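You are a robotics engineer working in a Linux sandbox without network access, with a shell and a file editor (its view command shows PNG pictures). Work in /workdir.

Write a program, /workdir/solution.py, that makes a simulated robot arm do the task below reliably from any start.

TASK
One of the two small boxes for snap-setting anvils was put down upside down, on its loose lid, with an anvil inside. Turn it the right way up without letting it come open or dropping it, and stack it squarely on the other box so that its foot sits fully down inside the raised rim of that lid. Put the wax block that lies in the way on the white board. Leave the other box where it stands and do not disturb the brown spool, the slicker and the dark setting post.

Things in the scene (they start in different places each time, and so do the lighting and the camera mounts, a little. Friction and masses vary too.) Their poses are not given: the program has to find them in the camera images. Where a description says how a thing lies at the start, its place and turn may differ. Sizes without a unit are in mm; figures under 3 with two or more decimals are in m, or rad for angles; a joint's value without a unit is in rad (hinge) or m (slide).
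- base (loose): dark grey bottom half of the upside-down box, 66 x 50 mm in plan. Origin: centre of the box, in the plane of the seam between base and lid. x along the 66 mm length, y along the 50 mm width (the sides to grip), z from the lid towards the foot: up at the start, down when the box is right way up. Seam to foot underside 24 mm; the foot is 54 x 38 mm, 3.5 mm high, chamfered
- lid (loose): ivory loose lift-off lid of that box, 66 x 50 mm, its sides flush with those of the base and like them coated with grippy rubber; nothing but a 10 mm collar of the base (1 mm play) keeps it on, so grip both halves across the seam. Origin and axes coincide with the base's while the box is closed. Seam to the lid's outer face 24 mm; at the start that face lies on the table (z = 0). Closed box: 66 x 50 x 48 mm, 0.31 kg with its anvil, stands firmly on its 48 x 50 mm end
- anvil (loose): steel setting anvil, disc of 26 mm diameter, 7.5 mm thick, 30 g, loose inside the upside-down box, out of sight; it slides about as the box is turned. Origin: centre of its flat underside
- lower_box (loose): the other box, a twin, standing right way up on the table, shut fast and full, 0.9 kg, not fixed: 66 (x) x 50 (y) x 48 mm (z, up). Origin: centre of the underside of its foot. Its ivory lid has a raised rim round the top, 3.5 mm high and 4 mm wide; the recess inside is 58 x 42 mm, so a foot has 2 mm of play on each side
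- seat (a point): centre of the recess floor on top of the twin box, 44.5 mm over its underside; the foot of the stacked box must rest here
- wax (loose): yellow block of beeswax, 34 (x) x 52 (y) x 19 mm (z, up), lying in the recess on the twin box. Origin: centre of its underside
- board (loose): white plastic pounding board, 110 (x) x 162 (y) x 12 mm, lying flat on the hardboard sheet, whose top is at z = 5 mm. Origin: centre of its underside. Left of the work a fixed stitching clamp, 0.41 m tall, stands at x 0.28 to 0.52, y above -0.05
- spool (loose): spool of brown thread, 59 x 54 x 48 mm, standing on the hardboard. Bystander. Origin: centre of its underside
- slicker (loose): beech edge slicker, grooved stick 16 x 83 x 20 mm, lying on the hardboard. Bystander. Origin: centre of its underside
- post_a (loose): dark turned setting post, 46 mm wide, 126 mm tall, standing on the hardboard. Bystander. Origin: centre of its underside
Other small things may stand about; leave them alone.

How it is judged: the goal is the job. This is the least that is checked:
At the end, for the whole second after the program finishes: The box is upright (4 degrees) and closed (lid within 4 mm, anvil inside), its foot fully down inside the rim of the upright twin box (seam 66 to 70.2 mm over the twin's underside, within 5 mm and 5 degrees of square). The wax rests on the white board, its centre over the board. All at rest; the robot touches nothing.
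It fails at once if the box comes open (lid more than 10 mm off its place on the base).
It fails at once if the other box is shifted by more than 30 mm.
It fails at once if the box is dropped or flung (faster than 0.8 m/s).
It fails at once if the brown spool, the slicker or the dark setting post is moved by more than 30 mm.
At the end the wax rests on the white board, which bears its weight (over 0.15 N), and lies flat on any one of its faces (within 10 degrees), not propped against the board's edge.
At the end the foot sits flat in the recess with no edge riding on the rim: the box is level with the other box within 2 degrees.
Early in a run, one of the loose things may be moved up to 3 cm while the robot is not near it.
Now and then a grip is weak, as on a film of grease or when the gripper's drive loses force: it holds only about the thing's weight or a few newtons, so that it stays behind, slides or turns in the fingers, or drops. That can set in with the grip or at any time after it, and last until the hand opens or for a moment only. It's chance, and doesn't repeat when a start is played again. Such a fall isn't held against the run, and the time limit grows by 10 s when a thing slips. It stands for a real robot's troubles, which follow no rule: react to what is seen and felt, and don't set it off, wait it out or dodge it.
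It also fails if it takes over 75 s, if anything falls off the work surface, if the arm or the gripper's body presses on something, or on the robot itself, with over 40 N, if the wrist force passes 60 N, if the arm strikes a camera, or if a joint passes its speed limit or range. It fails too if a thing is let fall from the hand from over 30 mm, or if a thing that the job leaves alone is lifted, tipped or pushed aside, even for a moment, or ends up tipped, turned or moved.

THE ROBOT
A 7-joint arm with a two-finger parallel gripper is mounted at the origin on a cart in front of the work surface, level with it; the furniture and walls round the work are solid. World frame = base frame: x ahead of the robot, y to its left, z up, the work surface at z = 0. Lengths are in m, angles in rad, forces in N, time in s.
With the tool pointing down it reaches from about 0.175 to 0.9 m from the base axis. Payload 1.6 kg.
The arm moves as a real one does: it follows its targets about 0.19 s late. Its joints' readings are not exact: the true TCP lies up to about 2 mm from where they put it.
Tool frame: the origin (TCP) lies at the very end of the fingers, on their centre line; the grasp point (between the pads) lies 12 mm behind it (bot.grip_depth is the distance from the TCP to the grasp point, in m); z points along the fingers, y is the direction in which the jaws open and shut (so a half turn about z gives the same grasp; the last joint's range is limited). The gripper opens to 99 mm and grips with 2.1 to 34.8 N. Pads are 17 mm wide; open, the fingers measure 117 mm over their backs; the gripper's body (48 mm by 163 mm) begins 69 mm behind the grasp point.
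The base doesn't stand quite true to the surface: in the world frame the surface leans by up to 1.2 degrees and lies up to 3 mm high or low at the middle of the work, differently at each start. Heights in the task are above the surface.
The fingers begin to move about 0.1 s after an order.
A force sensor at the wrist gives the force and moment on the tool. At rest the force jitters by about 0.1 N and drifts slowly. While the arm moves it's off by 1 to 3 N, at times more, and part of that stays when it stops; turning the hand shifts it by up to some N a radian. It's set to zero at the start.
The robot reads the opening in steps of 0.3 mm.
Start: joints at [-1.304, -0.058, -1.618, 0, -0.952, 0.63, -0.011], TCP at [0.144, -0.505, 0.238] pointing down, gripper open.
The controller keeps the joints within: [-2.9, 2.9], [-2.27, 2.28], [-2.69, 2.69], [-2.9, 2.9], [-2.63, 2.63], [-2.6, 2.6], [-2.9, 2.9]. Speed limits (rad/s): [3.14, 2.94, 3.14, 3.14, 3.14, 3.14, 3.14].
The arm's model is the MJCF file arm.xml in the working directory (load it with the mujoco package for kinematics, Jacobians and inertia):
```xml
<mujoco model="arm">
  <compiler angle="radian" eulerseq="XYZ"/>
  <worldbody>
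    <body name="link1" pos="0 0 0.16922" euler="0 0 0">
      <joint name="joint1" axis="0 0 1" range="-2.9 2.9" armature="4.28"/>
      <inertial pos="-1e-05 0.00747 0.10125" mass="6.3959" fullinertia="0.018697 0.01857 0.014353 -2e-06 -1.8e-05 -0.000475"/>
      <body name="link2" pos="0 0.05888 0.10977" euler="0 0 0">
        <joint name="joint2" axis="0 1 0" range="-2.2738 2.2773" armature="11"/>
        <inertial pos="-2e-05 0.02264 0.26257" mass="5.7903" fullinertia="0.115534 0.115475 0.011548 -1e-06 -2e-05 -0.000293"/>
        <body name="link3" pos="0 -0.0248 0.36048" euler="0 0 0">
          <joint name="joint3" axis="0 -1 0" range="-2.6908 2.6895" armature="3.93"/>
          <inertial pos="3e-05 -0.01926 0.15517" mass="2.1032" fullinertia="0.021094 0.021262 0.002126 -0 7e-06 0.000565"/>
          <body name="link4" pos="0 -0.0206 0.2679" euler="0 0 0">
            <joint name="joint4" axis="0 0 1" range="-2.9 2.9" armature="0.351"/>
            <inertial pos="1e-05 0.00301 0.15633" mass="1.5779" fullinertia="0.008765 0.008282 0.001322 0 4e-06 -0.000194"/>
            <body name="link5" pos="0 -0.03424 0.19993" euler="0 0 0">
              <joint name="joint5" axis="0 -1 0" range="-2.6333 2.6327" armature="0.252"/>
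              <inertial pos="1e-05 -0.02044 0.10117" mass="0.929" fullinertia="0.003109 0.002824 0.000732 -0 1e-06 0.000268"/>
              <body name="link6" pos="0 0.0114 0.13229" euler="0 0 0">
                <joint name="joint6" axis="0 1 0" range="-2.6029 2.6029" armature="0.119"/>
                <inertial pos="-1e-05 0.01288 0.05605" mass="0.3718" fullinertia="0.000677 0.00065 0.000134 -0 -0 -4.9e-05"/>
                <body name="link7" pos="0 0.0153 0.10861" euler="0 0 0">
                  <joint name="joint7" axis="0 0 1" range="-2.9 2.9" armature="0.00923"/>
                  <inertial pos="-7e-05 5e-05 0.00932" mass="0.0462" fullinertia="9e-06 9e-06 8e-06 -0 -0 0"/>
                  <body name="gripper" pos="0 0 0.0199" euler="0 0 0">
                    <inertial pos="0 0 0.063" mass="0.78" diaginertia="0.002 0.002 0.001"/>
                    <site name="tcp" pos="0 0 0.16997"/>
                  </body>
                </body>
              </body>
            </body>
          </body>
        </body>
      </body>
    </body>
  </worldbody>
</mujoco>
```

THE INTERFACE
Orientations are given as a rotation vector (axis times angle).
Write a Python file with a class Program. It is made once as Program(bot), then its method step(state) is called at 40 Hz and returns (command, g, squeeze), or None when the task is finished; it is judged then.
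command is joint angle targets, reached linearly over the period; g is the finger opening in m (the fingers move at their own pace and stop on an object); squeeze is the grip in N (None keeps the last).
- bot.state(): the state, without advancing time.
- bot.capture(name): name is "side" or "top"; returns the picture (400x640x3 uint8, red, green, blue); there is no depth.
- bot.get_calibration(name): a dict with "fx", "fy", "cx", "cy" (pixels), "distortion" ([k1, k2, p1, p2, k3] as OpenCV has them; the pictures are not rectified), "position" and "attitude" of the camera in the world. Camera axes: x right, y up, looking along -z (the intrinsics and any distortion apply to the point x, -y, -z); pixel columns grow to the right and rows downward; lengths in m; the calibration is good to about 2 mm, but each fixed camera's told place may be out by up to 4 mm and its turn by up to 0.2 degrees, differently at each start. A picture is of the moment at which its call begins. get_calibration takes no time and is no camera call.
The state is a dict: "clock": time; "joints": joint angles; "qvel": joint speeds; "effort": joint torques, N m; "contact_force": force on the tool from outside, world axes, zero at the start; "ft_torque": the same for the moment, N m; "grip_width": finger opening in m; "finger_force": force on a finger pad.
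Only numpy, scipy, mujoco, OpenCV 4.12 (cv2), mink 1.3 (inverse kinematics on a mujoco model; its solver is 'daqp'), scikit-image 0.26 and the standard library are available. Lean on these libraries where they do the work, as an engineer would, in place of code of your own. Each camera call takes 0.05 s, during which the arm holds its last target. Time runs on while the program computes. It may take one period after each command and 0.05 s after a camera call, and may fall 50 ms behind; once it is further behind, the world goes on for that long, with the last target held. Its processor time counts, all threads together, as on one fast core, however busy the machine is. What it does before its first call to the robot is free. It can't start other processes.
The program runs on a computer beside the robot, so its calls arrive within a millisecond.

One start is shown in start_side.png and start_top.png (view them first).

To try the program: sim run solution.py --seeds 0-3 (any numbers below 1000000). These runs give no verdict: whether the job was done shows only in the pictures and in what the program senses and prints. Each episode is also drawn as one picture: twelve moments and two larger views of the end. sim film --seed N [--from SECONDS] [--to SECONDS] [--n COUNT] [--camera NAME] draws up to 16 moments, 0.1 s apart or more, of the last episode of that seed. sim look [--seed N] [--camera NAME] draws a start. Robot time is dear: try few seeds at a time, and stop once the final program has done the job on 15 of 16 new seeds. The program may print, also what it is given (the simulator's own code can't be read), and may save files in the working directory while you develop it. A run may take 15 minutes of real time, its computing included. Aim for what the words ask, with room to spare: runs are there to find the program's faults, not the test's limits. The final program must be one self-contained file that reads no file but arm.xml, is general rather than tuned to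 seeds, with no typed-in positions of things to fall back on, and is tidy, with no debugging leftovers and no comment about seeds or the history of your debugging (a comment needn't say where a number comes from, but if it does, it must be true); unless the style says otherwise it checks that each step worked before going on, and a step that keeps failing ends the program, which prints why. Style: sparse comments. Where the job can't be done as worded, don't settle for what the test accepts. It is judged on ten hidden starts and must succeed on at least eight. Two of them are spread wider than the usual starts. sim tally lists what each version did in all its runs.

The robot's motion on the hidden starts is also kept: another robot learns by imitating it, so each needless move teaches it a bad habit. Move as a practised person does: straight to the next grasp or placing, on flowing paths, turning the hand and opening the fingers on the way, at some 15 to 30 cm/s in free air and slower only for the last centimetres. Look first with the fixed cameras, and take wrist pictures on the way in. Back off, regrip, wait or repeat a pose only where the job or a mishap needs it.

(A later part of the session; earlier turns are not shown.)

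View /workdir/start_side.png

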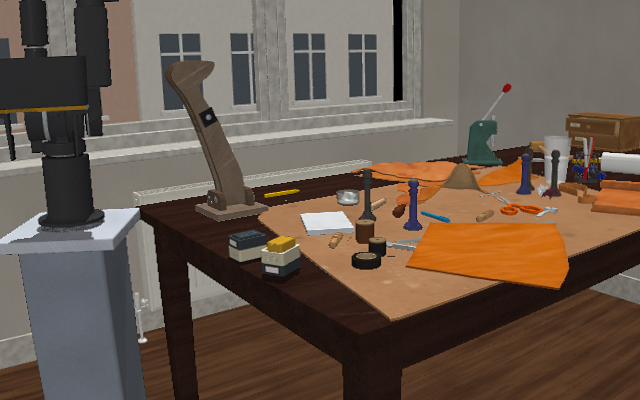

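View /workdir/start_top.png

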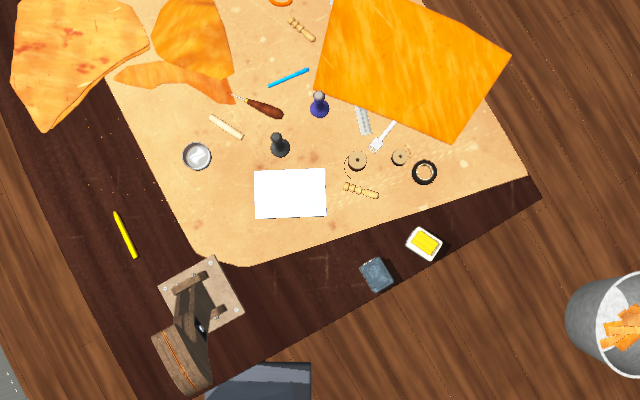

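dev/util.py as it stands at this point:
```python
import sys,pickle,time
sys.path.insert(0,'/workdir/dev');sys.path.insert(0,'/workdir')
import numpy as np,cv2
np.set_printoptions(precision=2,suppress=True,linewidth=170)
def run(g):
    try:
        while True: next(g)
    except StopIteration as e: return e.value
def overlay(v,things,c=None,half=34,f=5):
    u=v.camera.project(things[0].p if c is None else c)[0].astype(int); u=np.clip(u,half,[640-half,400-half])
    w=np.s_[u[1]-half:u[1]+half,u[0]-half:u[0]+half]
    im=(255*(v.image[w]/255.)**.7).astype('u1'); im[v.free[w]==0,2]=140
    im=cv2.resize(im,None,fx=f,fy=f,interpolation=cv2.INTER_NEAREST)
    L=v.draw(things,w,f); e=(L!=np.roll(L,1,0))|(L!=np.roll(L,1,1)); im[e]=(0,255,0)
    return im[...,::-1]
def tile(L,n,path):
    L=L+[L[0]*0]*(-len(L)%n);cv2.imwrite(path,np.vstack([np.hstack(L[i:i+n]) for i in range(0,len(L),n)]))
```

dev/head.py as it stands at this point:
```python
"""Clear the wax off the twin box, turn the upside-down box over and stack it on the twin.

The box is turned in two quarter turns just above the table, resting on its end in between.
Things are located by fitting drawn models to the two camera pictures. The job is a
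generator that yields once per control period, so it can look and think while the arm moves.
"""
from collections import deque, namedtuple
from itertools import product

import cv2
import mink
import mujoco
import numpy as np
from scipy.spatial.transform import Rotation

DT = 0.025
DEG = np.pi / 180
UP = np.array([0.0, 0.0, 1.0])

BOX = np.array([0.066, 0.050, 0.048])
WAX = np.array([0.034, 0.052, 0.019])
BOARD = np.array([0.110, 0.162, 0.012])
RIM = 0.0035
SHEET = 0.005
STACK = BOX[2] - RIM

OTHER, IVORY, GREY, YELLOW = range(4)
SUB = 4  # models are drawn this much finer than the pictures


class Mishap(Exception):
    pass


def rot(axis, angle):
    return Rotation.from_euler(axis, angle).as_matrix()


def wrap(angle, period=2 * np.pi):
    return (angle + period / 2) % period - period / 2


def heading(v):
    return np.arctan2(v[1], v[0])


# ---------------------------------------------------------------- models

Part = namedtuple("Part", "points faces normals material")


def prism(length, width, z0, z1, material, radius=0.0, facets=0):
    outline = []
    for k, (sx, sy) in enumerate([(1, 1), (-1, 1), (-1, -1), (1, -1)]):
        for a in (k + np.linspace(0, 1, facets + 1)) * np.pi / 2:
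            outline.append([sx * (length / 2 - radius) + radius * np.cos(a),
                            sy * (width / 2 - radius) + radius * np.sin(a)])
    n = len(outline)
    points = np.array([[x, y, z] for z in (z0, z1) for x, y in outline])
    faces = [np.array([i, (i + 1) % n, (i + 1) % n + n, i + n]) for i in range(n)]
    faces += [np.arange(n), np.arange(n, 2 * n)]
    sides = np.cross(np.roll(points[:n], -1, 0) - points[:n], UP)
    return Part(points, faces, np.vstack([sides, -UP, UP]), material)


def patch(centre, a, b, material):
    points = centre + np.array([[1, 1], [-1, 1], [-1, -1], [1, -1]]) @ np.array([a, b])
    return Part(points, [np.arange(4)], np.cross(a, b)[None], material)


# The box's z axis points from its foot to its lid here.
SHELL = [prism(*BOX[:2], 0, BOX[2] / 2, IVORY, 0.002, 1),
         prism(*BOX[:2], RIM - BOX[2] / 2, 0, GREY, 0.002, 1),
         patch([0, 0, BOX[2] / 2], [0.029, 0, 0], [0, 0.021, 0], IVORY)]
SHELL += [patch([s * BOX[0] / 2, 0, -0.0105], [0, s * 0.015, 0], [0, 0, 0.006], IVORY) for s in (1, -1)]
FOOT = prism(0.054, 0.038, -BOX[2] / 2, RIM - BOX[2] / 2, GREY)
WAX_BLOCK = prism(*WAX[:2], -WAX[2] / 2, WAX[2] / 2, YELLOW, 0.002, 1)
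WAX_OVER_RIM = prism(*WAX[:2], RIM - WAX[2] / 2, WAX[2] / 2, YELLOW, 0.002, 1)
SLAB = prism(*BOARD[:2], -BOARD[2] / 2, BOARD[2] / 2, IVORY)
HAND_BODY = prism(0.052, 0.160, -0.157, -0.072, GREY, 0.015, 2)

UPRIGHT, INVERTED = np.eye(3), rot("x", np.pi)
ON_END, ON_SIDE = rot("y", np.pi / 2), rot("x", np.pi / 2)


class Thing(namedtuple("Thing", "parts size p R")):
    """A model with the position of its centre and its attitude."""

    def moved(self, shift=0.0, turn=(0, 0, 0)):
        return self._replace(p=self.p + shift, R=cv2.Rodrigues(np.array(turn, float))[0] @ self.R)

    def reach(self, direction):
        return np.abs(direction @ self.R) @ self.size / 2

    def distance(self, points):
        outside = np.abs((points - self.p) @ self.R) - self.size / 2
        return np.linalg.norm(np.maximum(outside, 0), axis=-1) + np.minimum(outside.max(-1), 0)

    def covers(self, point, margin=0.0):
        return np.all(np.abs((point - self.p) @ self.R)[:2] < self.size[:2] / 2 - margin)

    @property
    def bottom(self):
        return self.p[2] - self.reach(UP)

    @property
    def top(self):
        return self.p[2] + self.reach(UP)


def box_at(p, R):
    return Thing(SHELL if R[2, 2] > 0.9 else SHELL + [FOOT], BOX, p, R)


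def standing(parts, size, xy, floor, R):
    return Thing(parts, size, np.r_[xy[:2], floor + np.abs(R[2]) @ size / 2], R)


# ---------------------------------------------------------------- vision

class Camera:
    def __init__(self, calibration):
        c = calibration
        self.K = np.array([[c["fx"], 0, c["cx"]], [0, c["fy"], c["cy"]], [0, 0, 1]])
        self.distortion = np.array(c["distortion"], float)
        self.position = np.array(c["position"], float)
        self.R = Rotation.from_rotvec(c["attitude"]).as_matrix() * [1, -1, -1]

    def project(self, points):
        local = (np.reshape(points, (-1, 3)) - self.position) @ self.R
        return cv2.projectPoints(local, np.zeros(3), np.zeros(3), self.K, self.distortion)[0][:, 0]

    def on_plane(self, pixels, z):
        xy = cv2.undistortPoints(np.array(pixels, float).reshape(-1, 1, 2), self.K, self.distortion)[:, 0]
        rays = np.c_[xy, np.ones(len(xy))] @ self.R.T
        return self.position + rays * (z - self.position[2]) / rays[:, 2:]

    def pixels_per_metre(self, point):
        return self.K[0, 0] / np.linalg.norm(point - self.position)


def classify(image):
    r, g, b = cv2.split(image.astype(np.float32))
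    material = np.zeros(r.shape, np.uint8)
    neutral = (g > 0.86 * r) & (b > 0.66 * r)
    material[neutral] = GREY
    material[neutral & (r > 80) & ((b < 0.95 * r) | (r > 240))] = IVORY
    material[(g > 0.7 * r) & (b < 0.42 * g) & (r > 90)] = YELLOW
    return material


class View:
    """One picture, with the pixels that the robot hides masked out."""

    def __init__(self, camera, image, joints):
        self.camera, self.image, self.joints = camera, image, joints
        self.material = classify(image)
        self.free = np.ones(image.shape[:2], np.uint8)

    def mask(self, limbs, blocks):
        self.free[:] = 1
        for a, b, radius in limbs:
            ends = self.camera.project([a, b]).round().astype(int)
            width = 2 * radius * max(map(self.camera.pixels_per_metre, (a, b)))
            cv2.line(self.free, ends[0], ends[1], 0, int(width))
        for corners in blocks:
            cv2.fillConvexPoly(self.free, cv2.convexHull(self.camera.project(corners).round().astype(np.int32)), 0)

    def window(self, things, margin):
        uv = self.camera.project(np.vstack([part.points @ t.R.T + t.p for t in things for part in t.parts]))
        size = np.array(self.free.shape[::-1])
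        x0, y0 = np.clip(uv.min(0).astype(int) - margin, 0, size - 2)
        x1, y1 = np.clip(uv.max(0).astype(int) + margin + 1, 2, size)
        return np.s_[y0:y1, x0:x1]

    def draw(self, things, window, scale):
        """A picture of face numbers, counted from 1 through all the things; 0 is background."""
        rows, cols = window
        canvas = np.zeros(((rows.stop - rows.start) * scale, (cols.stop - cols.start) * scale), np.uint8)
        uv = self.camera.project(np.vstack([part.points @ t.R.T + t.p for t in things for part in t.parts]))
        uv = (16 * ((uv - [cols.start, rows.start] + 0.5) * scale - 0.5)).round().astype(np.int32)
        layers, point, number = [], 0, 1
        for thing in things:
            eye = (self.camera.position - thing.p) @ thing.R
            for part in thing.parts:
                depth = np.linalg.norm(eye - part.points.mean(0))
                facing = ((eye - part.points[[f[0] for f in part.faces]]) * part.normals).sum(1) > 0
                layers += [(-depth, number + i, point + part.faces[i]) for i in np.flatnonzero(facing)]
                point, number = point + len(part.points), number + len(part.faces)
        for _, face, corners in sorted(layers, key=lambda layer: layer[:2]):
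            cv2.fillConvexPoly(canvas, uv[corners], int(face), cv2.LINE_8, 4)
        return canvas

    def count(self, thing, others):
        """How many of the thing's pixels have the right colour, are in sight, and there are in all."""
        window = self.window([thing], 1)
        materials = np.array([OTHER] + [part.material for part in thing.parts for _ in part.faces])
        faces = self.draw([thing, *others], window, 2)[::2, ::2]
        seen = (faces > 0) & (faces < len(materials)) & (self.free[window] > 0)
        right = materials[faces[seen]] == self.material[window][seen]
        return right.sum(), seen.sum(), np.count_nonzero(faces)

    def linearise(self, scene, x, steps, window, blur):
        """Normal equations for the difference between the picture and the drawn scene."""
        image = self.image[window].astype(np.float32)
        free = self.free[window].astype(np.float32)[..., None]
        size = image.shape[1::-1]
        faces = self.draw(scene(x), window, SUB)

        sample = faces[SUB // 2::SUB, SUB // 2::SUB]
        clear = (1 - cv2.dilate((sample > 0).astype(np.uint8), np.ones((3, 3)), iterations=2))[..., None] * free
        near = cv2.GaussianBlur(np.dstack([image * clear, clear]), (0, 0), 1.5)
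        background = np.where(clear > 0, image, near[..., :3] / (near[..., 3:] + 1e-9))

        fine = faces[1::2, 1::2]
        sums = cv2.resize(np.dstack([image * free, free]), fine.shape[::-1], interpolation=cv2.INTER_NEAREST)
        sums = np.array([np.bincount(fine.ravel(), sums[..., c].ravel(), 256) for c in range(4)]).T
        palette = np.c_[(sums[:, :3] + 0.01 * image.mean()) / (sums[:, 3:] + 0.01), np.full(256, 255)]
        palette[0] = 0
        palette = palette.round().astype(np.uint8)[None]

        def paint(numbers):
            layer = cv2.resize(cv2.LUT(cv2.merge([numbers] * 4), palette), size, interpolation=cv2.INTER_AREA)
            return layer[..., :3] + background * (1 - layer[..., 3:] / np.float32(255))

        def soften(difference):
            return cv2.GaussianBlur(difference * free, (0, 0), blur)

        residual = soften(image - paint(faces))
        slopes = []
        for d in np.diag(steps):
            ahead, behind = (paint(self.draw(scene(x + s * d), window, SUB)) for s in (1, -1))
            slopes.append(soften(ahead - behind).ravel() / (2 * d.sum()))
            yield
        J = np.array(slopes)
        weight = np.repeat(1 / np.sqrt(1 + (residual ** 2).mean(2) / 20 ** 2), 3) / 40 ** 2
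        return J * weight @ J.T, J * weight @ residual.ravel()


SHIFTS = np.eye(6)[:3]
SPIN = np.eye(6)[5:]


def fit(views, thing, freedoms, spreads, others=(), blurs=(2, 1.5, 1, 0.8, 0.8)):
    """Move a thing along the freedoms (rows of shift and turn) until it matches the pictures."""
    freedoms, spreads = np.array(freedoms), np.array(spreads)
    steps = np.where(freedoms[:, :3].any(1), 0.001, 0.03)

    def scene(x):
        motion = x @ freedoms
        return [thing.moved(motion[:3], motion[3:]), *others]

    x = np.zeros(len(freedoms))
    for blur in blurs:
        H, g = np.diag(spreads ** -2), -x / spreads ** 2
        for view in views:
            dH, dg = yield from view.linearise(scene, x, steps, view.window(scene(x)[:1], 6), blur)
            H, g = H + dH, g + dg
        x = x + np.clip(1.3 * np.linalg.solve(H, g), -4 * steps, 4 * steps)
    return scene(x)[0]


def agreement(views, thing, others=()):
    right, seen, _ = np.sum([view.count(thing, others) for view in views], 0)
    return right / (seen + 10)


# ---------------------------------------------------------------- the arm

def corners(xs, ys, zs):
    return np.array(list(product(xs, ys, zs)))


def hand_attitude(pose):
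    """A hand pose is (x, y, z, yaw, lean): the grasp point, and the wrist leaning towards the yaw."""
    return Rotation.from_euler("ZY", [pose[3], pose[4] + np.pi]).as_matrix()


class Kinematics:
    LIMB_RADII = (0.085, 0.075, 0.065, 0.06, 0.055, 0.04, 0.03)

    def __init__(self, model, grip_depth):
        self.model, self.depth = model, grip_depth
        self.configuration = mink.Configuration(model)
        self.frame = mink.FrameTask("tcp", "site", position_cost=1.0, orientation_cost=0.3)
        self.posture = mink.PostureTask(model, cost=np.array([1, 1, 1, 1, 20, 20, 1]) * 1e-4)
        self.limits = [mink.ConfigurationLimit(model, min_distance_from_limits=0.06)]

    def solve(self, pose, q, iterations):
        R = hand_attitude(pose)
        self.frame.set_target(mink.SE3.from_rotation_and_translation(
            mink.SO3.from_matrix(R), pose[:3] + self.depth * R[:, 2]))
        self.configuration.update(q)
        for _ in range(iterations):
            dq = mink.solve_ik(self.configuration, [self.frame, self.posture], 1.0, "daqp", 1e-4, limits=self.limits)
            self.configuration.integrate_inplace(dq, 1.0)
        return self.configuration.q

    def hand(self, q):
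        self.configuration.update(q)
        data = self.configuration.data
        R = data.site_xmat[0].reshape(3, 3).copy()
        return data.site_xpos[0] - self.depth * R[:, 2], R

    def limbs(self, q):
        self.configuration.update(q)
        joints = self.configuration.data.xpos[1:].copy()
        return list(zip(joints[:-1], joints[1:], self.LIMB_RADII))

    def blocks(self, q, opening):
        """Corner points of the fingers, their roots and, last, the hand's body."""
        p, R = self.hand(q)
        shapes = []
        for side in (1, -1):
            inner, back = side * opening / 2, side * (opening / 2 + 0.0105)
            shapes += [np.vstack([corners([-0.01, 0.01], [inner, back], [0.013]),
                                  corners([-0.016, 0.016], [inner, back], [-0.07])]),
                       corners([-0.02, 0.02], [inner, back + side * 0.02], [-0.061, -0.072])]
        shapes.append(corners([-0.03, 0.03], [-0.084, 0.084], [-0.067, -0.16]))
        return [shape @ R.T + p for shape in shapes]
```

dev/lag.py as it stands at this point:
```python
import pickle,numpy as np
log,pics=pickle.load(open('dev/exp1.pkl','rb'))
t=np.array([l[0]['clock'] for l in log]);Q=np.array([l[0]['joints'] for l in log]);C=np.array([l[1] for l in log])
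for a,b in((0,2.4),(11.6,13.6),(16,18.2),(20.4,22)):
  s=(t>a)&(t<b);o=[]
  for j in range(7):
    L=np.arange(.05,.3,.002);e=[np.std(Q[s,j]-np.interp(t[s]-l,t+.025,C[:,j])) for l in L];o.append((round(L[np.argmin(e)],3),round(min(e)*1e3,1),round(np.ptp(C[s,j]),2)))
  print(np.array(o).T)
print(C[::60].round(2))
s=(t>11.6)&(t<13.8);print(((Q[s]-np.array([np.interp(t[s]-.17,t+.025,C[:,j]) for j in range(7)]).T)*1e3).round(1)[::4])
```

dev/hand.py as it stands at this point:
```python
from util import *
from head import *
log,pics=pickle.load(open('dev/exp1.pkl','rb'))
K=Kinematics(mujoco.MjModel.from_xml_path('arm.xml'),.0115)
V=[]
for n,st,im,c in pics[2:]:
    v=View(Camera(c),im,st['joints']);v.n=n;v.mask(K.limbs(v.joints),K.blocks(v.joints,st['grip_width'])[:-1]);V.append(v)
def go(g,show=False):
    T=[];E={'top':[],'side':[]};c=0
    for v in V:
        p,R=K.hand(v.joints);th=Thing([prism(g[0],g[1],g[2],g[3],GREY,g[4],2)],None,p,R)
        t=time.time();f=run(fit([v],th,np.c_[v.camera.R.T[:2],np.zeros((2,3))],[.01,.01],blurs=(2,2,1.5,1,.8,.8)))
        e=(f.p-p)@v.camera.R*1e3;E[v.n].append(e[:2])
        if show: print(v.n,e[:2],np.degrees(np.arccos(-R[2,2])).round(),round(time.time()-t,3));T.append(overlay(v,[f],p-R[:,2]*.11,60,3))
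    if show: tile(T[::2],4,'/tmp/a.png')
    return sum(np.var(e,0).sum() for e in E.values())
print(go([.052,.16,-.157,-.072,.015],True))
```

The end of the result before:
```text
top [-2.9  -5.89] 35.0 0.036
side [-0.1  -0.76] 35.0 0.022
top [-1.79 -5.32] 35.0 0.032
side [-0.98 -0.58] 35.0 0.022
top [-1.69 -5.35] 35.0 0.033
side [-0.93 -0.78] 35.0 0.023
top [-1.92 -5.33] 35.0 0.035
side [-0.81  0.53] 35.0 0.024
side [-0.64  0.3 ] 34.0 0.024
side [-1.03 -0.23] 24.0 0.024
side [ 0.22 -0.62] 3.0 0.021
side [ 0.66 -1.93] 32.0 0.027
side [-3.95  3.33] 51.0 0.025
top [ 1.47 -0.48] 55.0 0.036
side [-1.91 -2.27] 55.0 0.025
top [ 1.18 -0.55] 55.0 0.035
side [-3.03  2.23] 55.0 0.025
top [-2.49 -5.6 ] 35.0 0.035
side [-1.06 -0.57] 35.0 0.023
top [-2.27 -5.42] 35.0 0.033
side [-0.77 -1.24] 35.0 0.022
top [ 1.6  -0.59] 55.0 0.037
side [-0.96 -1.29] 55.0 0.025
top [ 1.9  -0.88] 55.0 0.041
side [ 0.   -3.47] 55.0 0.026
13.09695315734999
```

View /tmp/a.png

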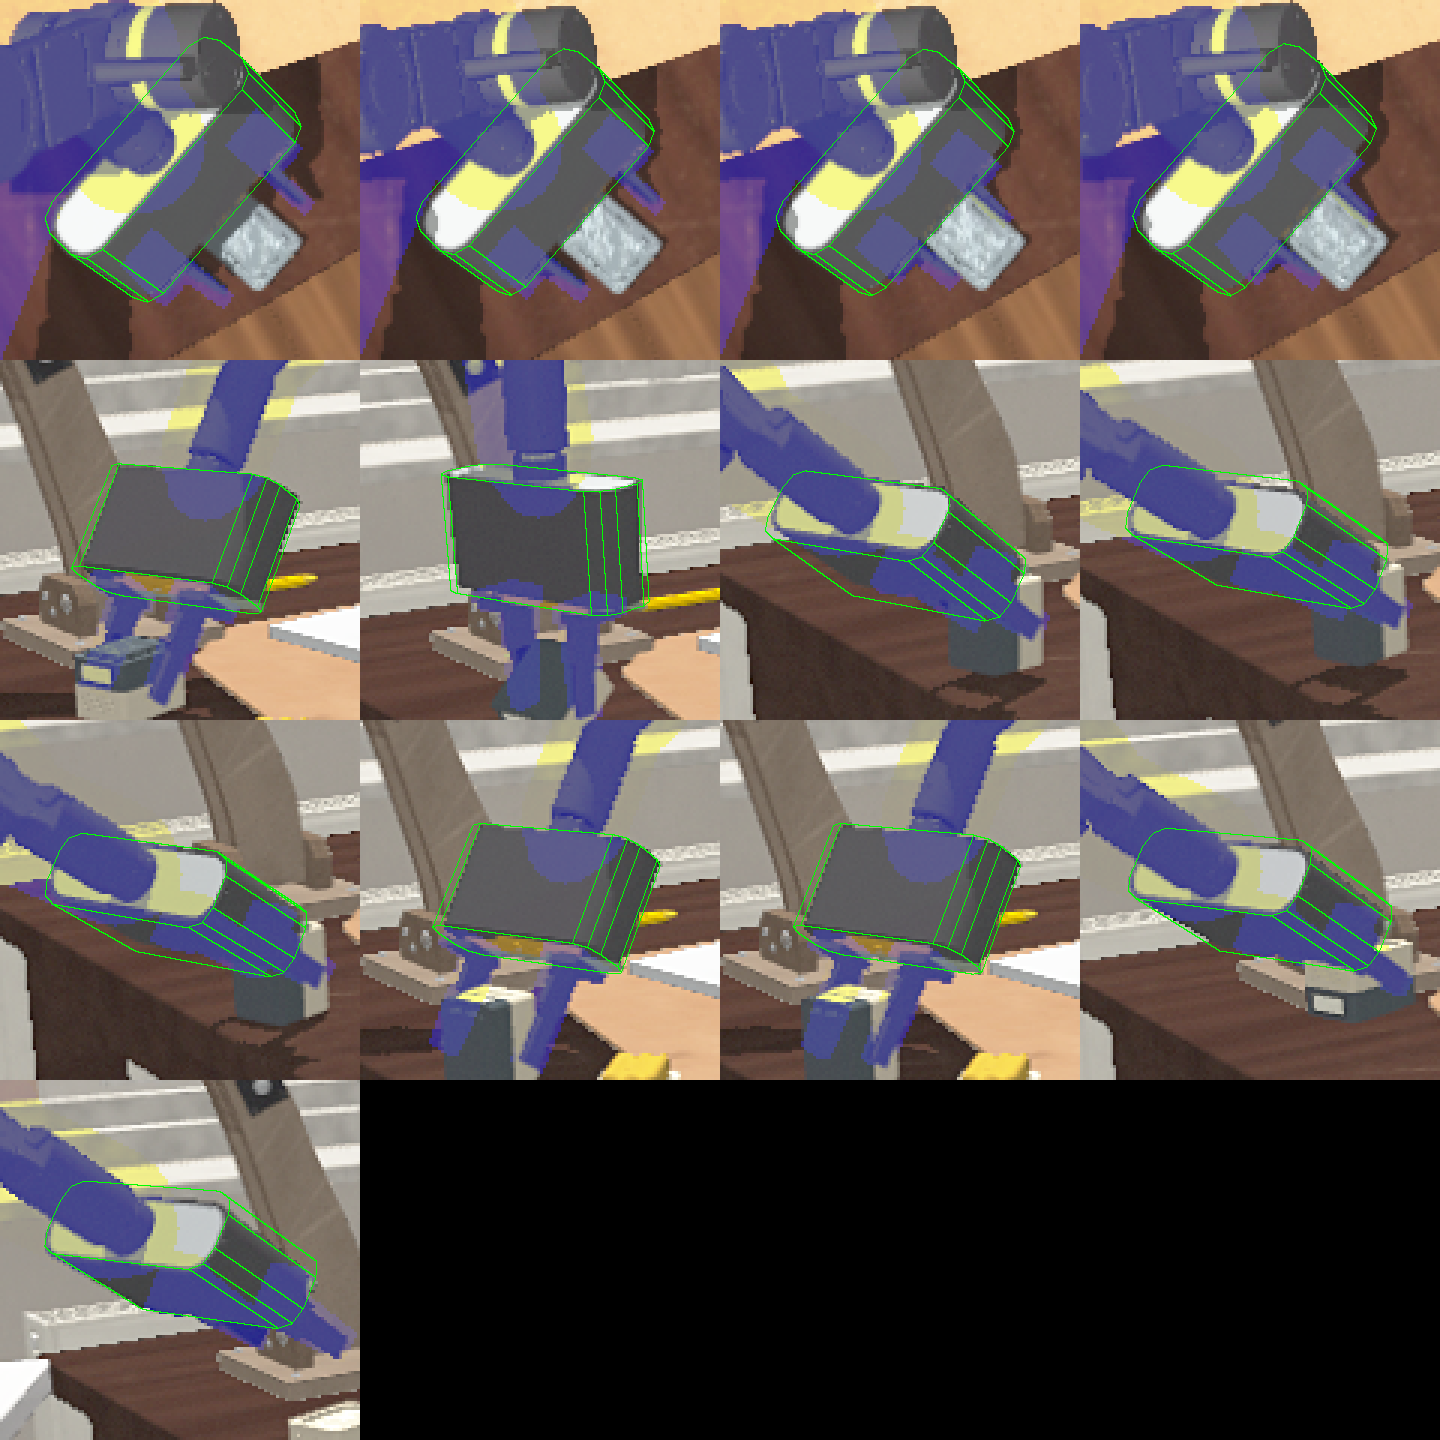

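```bash
cd /workdir; python - <<'E'
s=open('dev/head.py').read()
s=s.replace('''        return list(zip(joints[:-1], joints[1:], self.LIMB_RADII))''','''        joints[-1] += 0.05 * (joints[-2] - joints[-1])
        wrist = [(joints[i], joints[i], radius) for i, radius in ((4, 0.08), (5, 0.07))]
        return list(zip(joints[:-2], joints[1:-1], self.LIMB_RADII)) + wrist''').replace("(0.085, 0.075, 0.065, 0.06, 0.055, 0.04, 0.03)","(0.1, 0.075, 0.065, 0.06, 0.06, 0.032)").replace('''        joints[-1] += 0.05 * (joints[-2] - joints[-1])
''','')
open('dev/head.py','w').write(s)
E
cat > dev/hand2.py <<'E'
from util import *
from head import *
import sys
K=Kinematics(mujoco.MjModel.from_xml_path('arm.xml'),.0115)
log,pics=pickle.load(open('dev/exp1.pkl','rb'))
V=[]
for n,st,im,c in pics[2:]:
    v=View(Camera(c),im,st['joints']);v.n=n;v.mask(K.limbs(v.joints),K.blocks(v.joints,st['grip_width'])[:-1]);V.append(v)
def parts(g):
    cap=prism(g[5],g[6],g[2]-1e-4,g[2],IVORY,g[7],3); cap=Part(cap.points,cap.faces[-2:-1],cap.normals[-2:-1],IVORY)
    return [prism(g[0],g[1],g[2],g[3],GREY,g[4],3),cap]
x=np.array([.048,.155,-.157,-.074,.015,.044,.15,.014,0,0,0,0,0,0])
for it in range(12):
    H=np.eye(14)*1e4;G=np.zeros(14)
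    for v in V:
        p,R=K.hand(v.joints);k=8+2*(v.n=='side')
        sc=lambda x:[Thing(parts(x),None,p+v.camera.R[:,:2]@x[k:k+2]+R[:,:2]@x[12:],R)]
        h,g=run(v.linearise(sc,x,np.full(14,.001),v.window(sc(x),6),1.5 if it<4 else .8));H+=h;G+=g
    x=x+1.3*np.linalg.solve(H,G)
print(x*1e3)
T=[]
for v in V:
    p,R=K.hand(v.joints);th=Thing(parts(x),None,p+R[:,:2]@x[12:],R)
    f=run(fit([v],th,np.c_[v.camera.R.T[:2],np.zeros((2,3))],[.01,.01],blurs=(2,2,1.5,1,.8,.8)))
    print(v.n,(f.p-th.p)@v.camera.R[:,:2]*1e3,np.degrees(np.arccos(-R[2,2])).round());T.append(overlay(v,[f],p-R[:,2]*.11,60,3))
tile(T[::2],4,'/tmp/a.png')
E
python dev/hand2.py
```

View /tmp/a.png

```text
[  44.21  167.94 -157.51  -74.02   18.01   38.07  148.62   21.03   -5.11    5.14   -5.29    0.02   -0.17    5.35]
top [-5.87  6.58] 35.0
side [-4.82 -0.13] 35.0
top [-5.94  6.38] 35.0
side [-5.41  0.16] 35.0
top [-5.85  6.39] 35.0
side [-5.21  0.23] 35.0
top [-6.23  6.73] 35.0
side [-4.74  0.25] 35.0
side [-4.75  0.35] 34.0
side [-5.12  0.06] 24.0
side [-2.47 -0.48] 3.0
side [-4.14  0.15] 32.0
side [-7.41 -0.28] 51.0
top [-3.72  3.26] 55.0
side [-7.21 -0.34] 55.0
top [-3.7   3.26] 55.0
side [-6.31 -0.28] 55.0
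top [-6.27  6.21] 35.0
side [-5.26  0.28] 35.0
top [-6.16  6.33] 35.0
side [-5.14  0.14] 35.0
top [-3.38  2.84] 55.0
side [-5.65  0.33] 55.0
top [-2.75  2.38] 55.0
side [-5.49  0.13] 55.0
```

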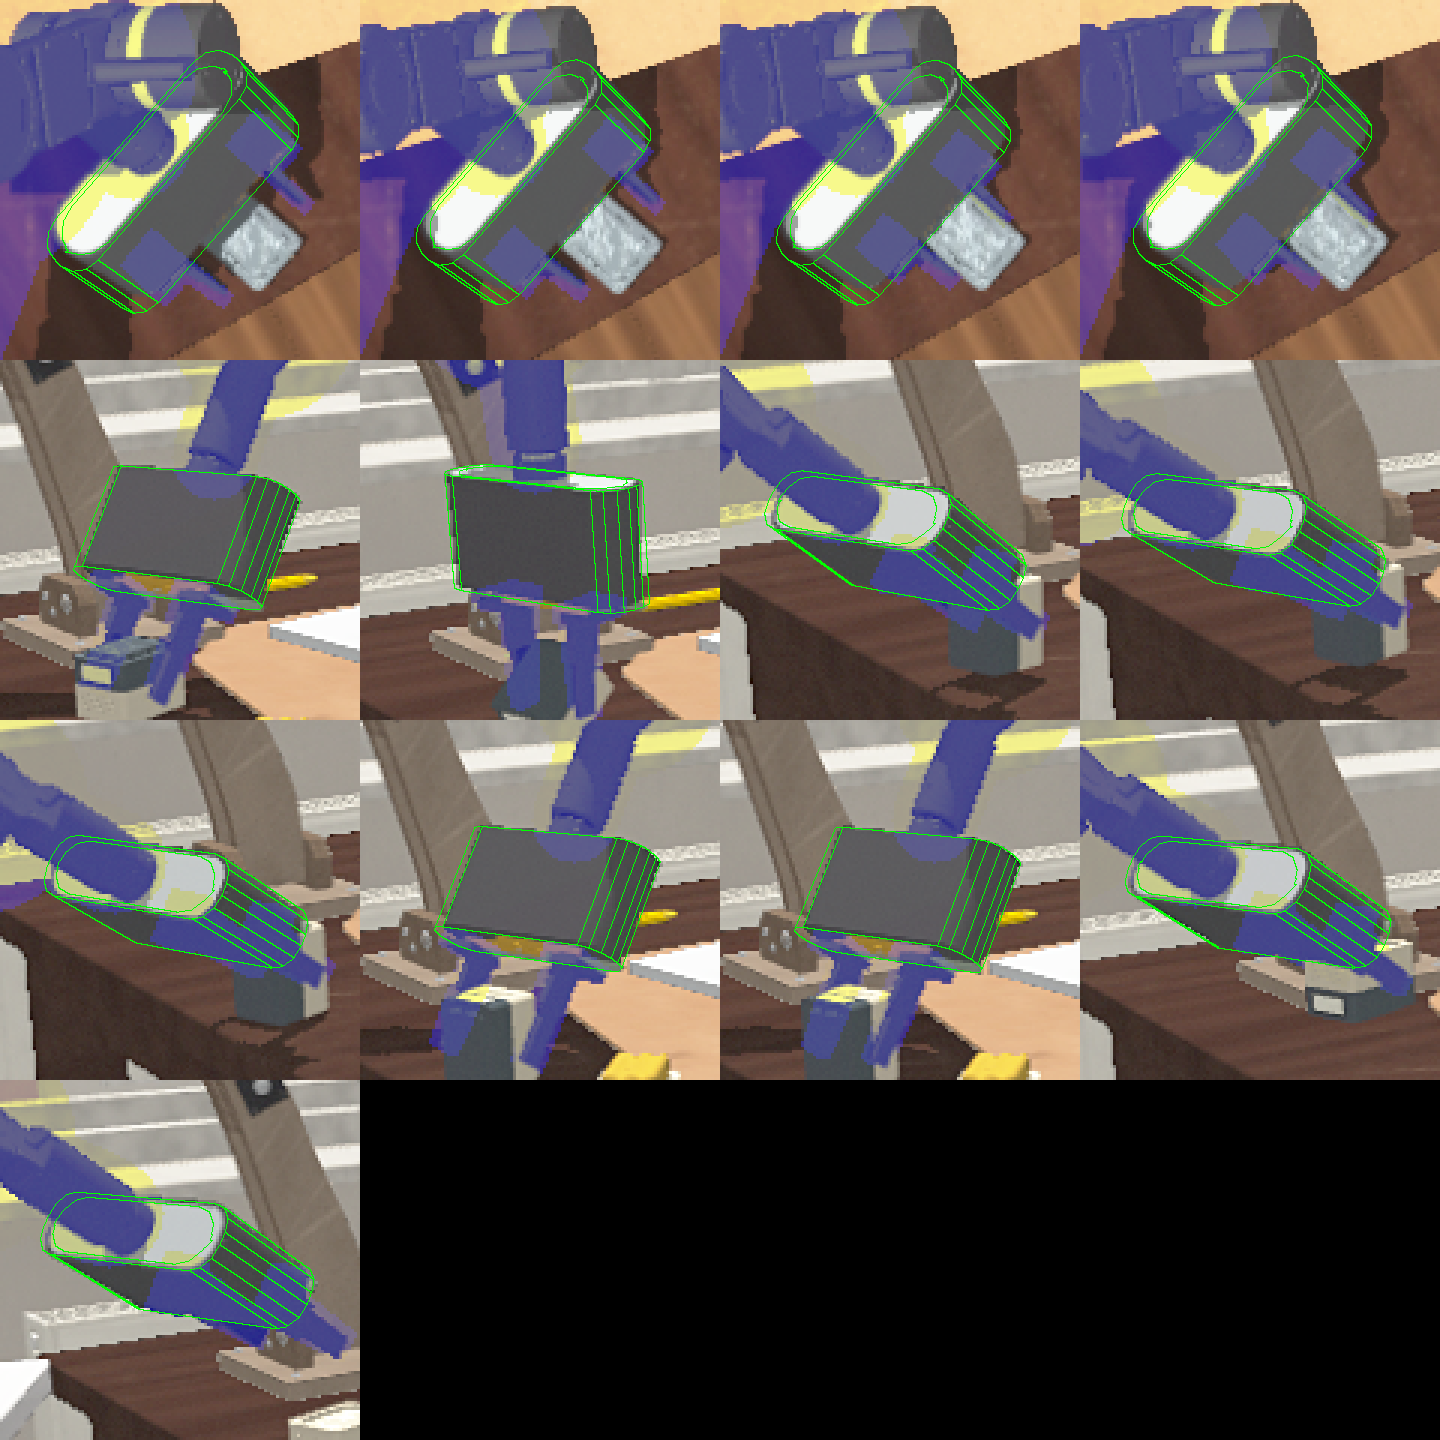

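```bash
cd /workdir; python - <<'E'
s=open('dev/hand2.py').read()
s=s.replace("    return [prism(g[0],g[1],g[2],g[3],GREY,g[4],3),cap]","""    b=prism(g[0],g[1],g[2],g[3],GREY,g[4],3); b.points[16:,0]+=np.sign(b.points[16:,0])*g[12]/2; b.points[16:,1]+=np.sign(b.points[16:,1])*g[13]/2
    return [b,cap]""").replace("+R[:,:2]@x[12:]","").replace("[.048,.155,-.157,-.074,.015,.044,.15,.014,","[.043,.151,-.157,-.074,.02,.038,.147,.018,").replace("1.5 if it<4 else .8",".8").replace("60,3","50,5").replace("T[::2],4","[T[i] for i in (0,1,10,11,15,16,18,23,24)],3")
open('dev/hand2.py','w').write(s)
E
python dev/hand2.py
```

View /tmp/a.png

```text
[  45.16  149.5  -157.43  -73.04    6.13   36.85  136.25   15.92   -5.22    5.59    2.14    0.87   -2.09   -3.86]
top [-6.88  7.75] 35.0
side [ 2.99 -0.72] 35.0
top [-5.33  5.94] 35.0
side [2.64 0.2 ] 35.0
top [-5.29  5.98] 35.0
side [2.51 0.25] 35.0
top [-5.63  6.36] 35.0
side [2.15 0.12] 35.0
side [2.17 0.26] 34.0
side [1.79 0.18] 24.0
side [ 1.21 -0.04] 3.0
side [1.86 1.02] 32.0
side [2.4  1.34] 51.0
top [ 0.98 -1.73] 55.0
side [3.13 1.25] 55.0
top [ 0.76 -1.69] 55.0
side [3.3  1.31] 55.0
top [-5.79  5.93] 35.0
side [2.1  0.21] 35.0
top [-5.7   6.02] 35.0
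side [2.37 0.04] 35.0
top [ 0.95 -1.66] 55.0
side [2.27 2.01] 55.0
top [-0.45  0.04] 55.0
side [2.39 2.  ] 55.0
```

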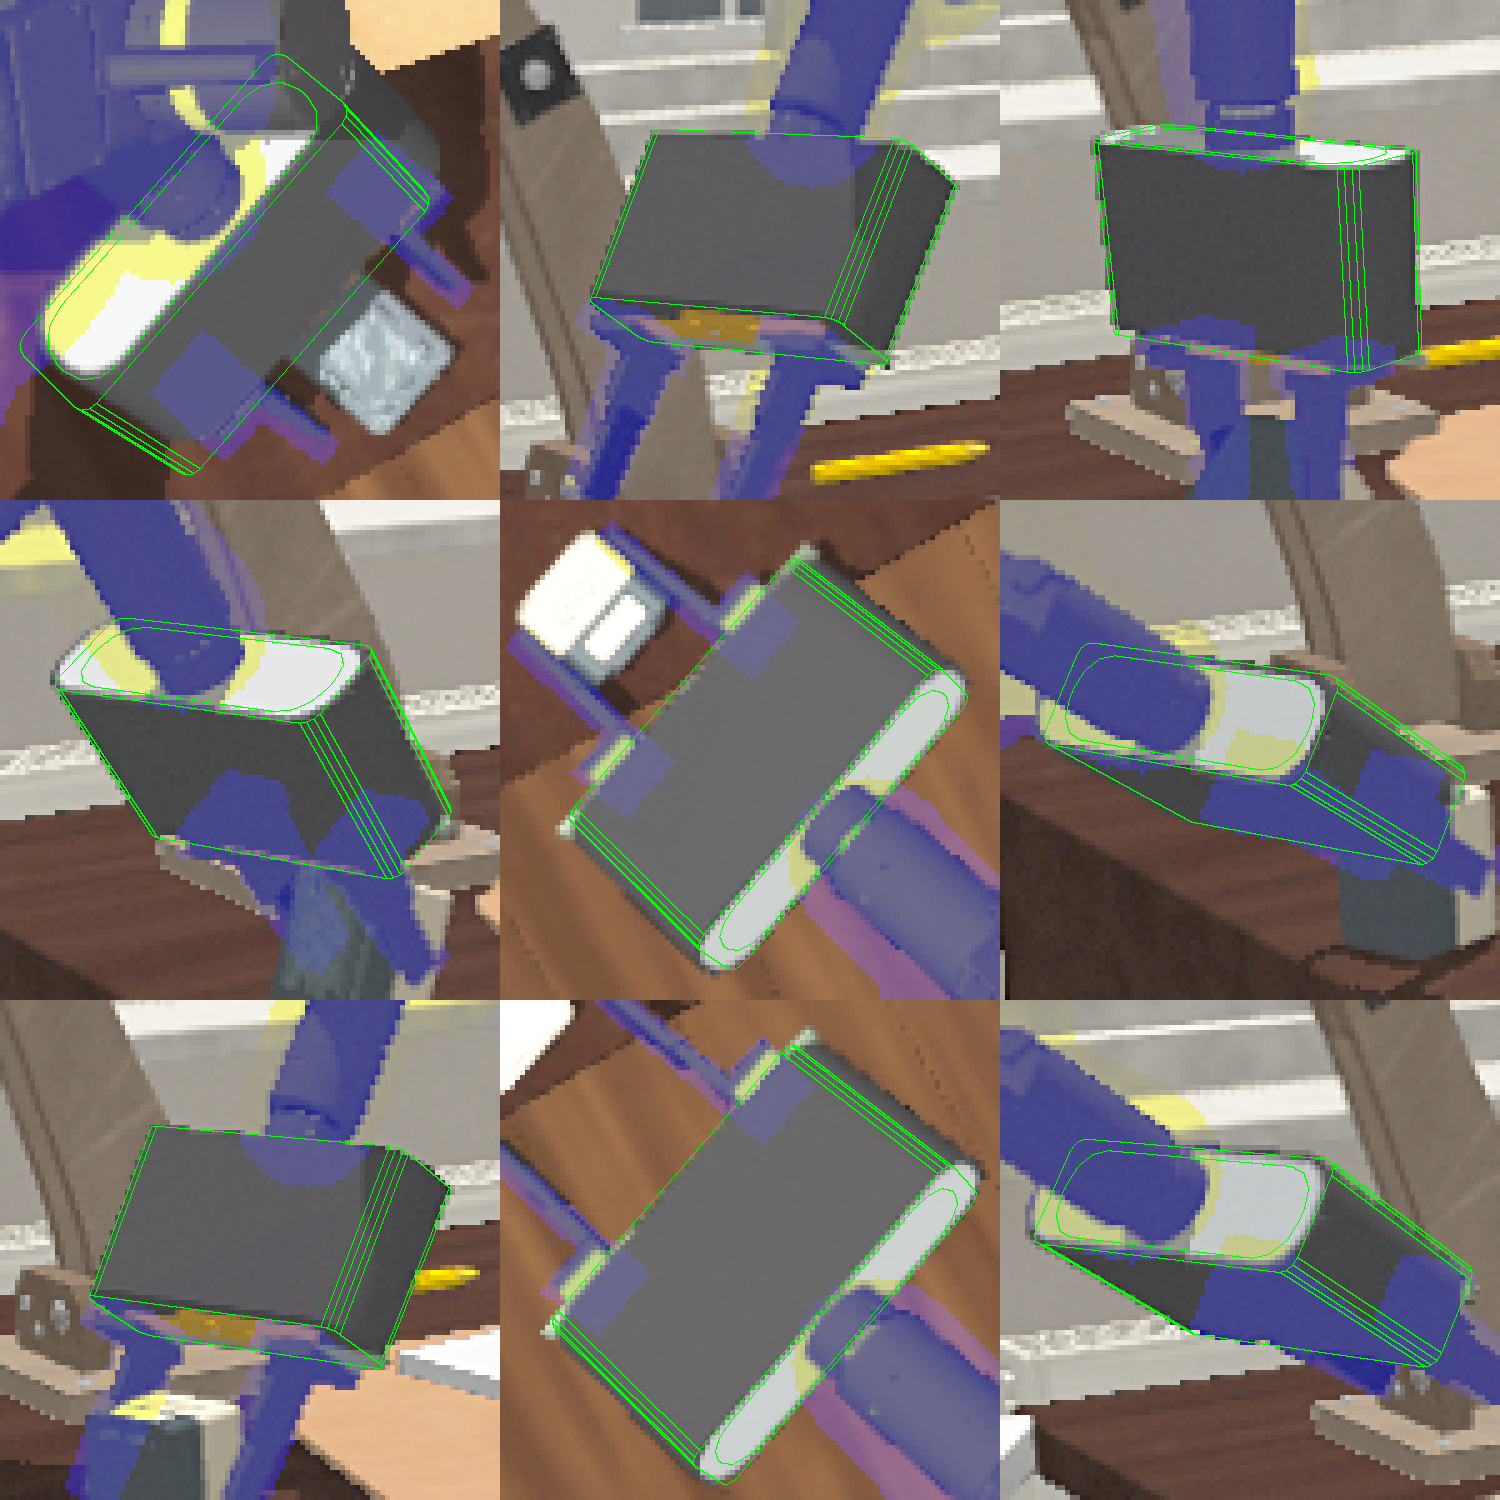

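```bash
cd /workdir; cat > dev/hand3.py <<'E'
from util import *
from head import *
K=Kinematics(mujoco.MjModel.from_xml_path('arm.xml'),.0115)
log,pics=pickle.load(open('dev/exp1.pkl','rb'))
V=[]
for n,st,im,c in pics[2:]:
    v=View(Camera(c),im,st['joints']);v.n=n;v.mask(K.limbs(v.joints),K.blocks(v.joints,st['grip_width'])[:-1]);V.append(v)
T=[]
for v in (V[0],V[1],V[15],V[16]):
    im=(255*(v.image/255.)**.6).astype('u1')[...,::-1].copy();cv2.drawContours(im,cv2.findContours(1-v.free,cv2.RETR_LIST,1)[0],-1,(0,0,255))
    for a,b,r in K.limbs(v.joints):cv2.circle(im,v.camera.project(a)[0].astype(int),2,(0,255,0))
    T.append(im)
tile(T,2,'/tmp/b.png')
def parts(g):
    cap=prism(g[5],g[6],g[2]-1e-4,g[2],IVORY,g[7],3); cap=Part(cap.points,cap.faces[-2:-1],cap.normals[-2:-1],IVORY)
    return [prism(g[0],g[1],g[2],g[3],GREY,g[4],3),cap]
x=[.045,.155,-.1574,-.073,.016,.040,.149,.014]
T=[]
for v in V:
    p,R=K.hand(v.joints);th=Thing(parts(x),None,p,R)
    f=run(fit([v],th,np.c_[v.camera.R.T[:2],np.zeros((2,3))],[.01,.01],blurs=(2,2,1.5,1,.8,.8)))
    print(v.n,(f.p-th.p)@v.camera.R[:,:2]*1e3,np.degrees(np.arccos(-R[2,2])).round());T.append(overlay(v,[f],p-R[:,2]*.11,50,5))
tile([T[i] for i in (0,1,10,11,15,16,18,23,24)],3,'/tmp/a.png')
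E
python dev/hand3.py
```

View /tmp/a.png

View /tmp/b.png

```text
top [-5.4  4.2] 35.0
side [ 2.87 -0.17] 35.0
top [-2.63  1.23] 35.0
side [2.49 0.5 ] 35.0
top [-2.57  1.17] 35.0
side [2.47 0.5 ] 35.0
top [-3.03  1.73] 35.0
side [3.16 0.66] 35.0
side [3.19 0.66] 34.0
side [2.38 0.51] 24.0
side [1.25 0.02] 3.0
side [0.81 0.88] 32.0
side [0.57 1.43] 51.0
top [ 0.9  -1.71] 55.0
side [0.86 1.39] 55.0
top [ 0.82 -1.65] 55.0
side [1.01 1.51] 55.0
top [-3.68  1.77] 35.0
side [2.53 0.47] 35.0
top [-3.07  1.36] 35.0
side [2.76 0.39] 35.0
top [ 0.9  -1.81] 55.0
side [0.54 1.99] 55.0
top [ 0.72 -1.41] 55.0
side [0.87 1.78] 55.0
```

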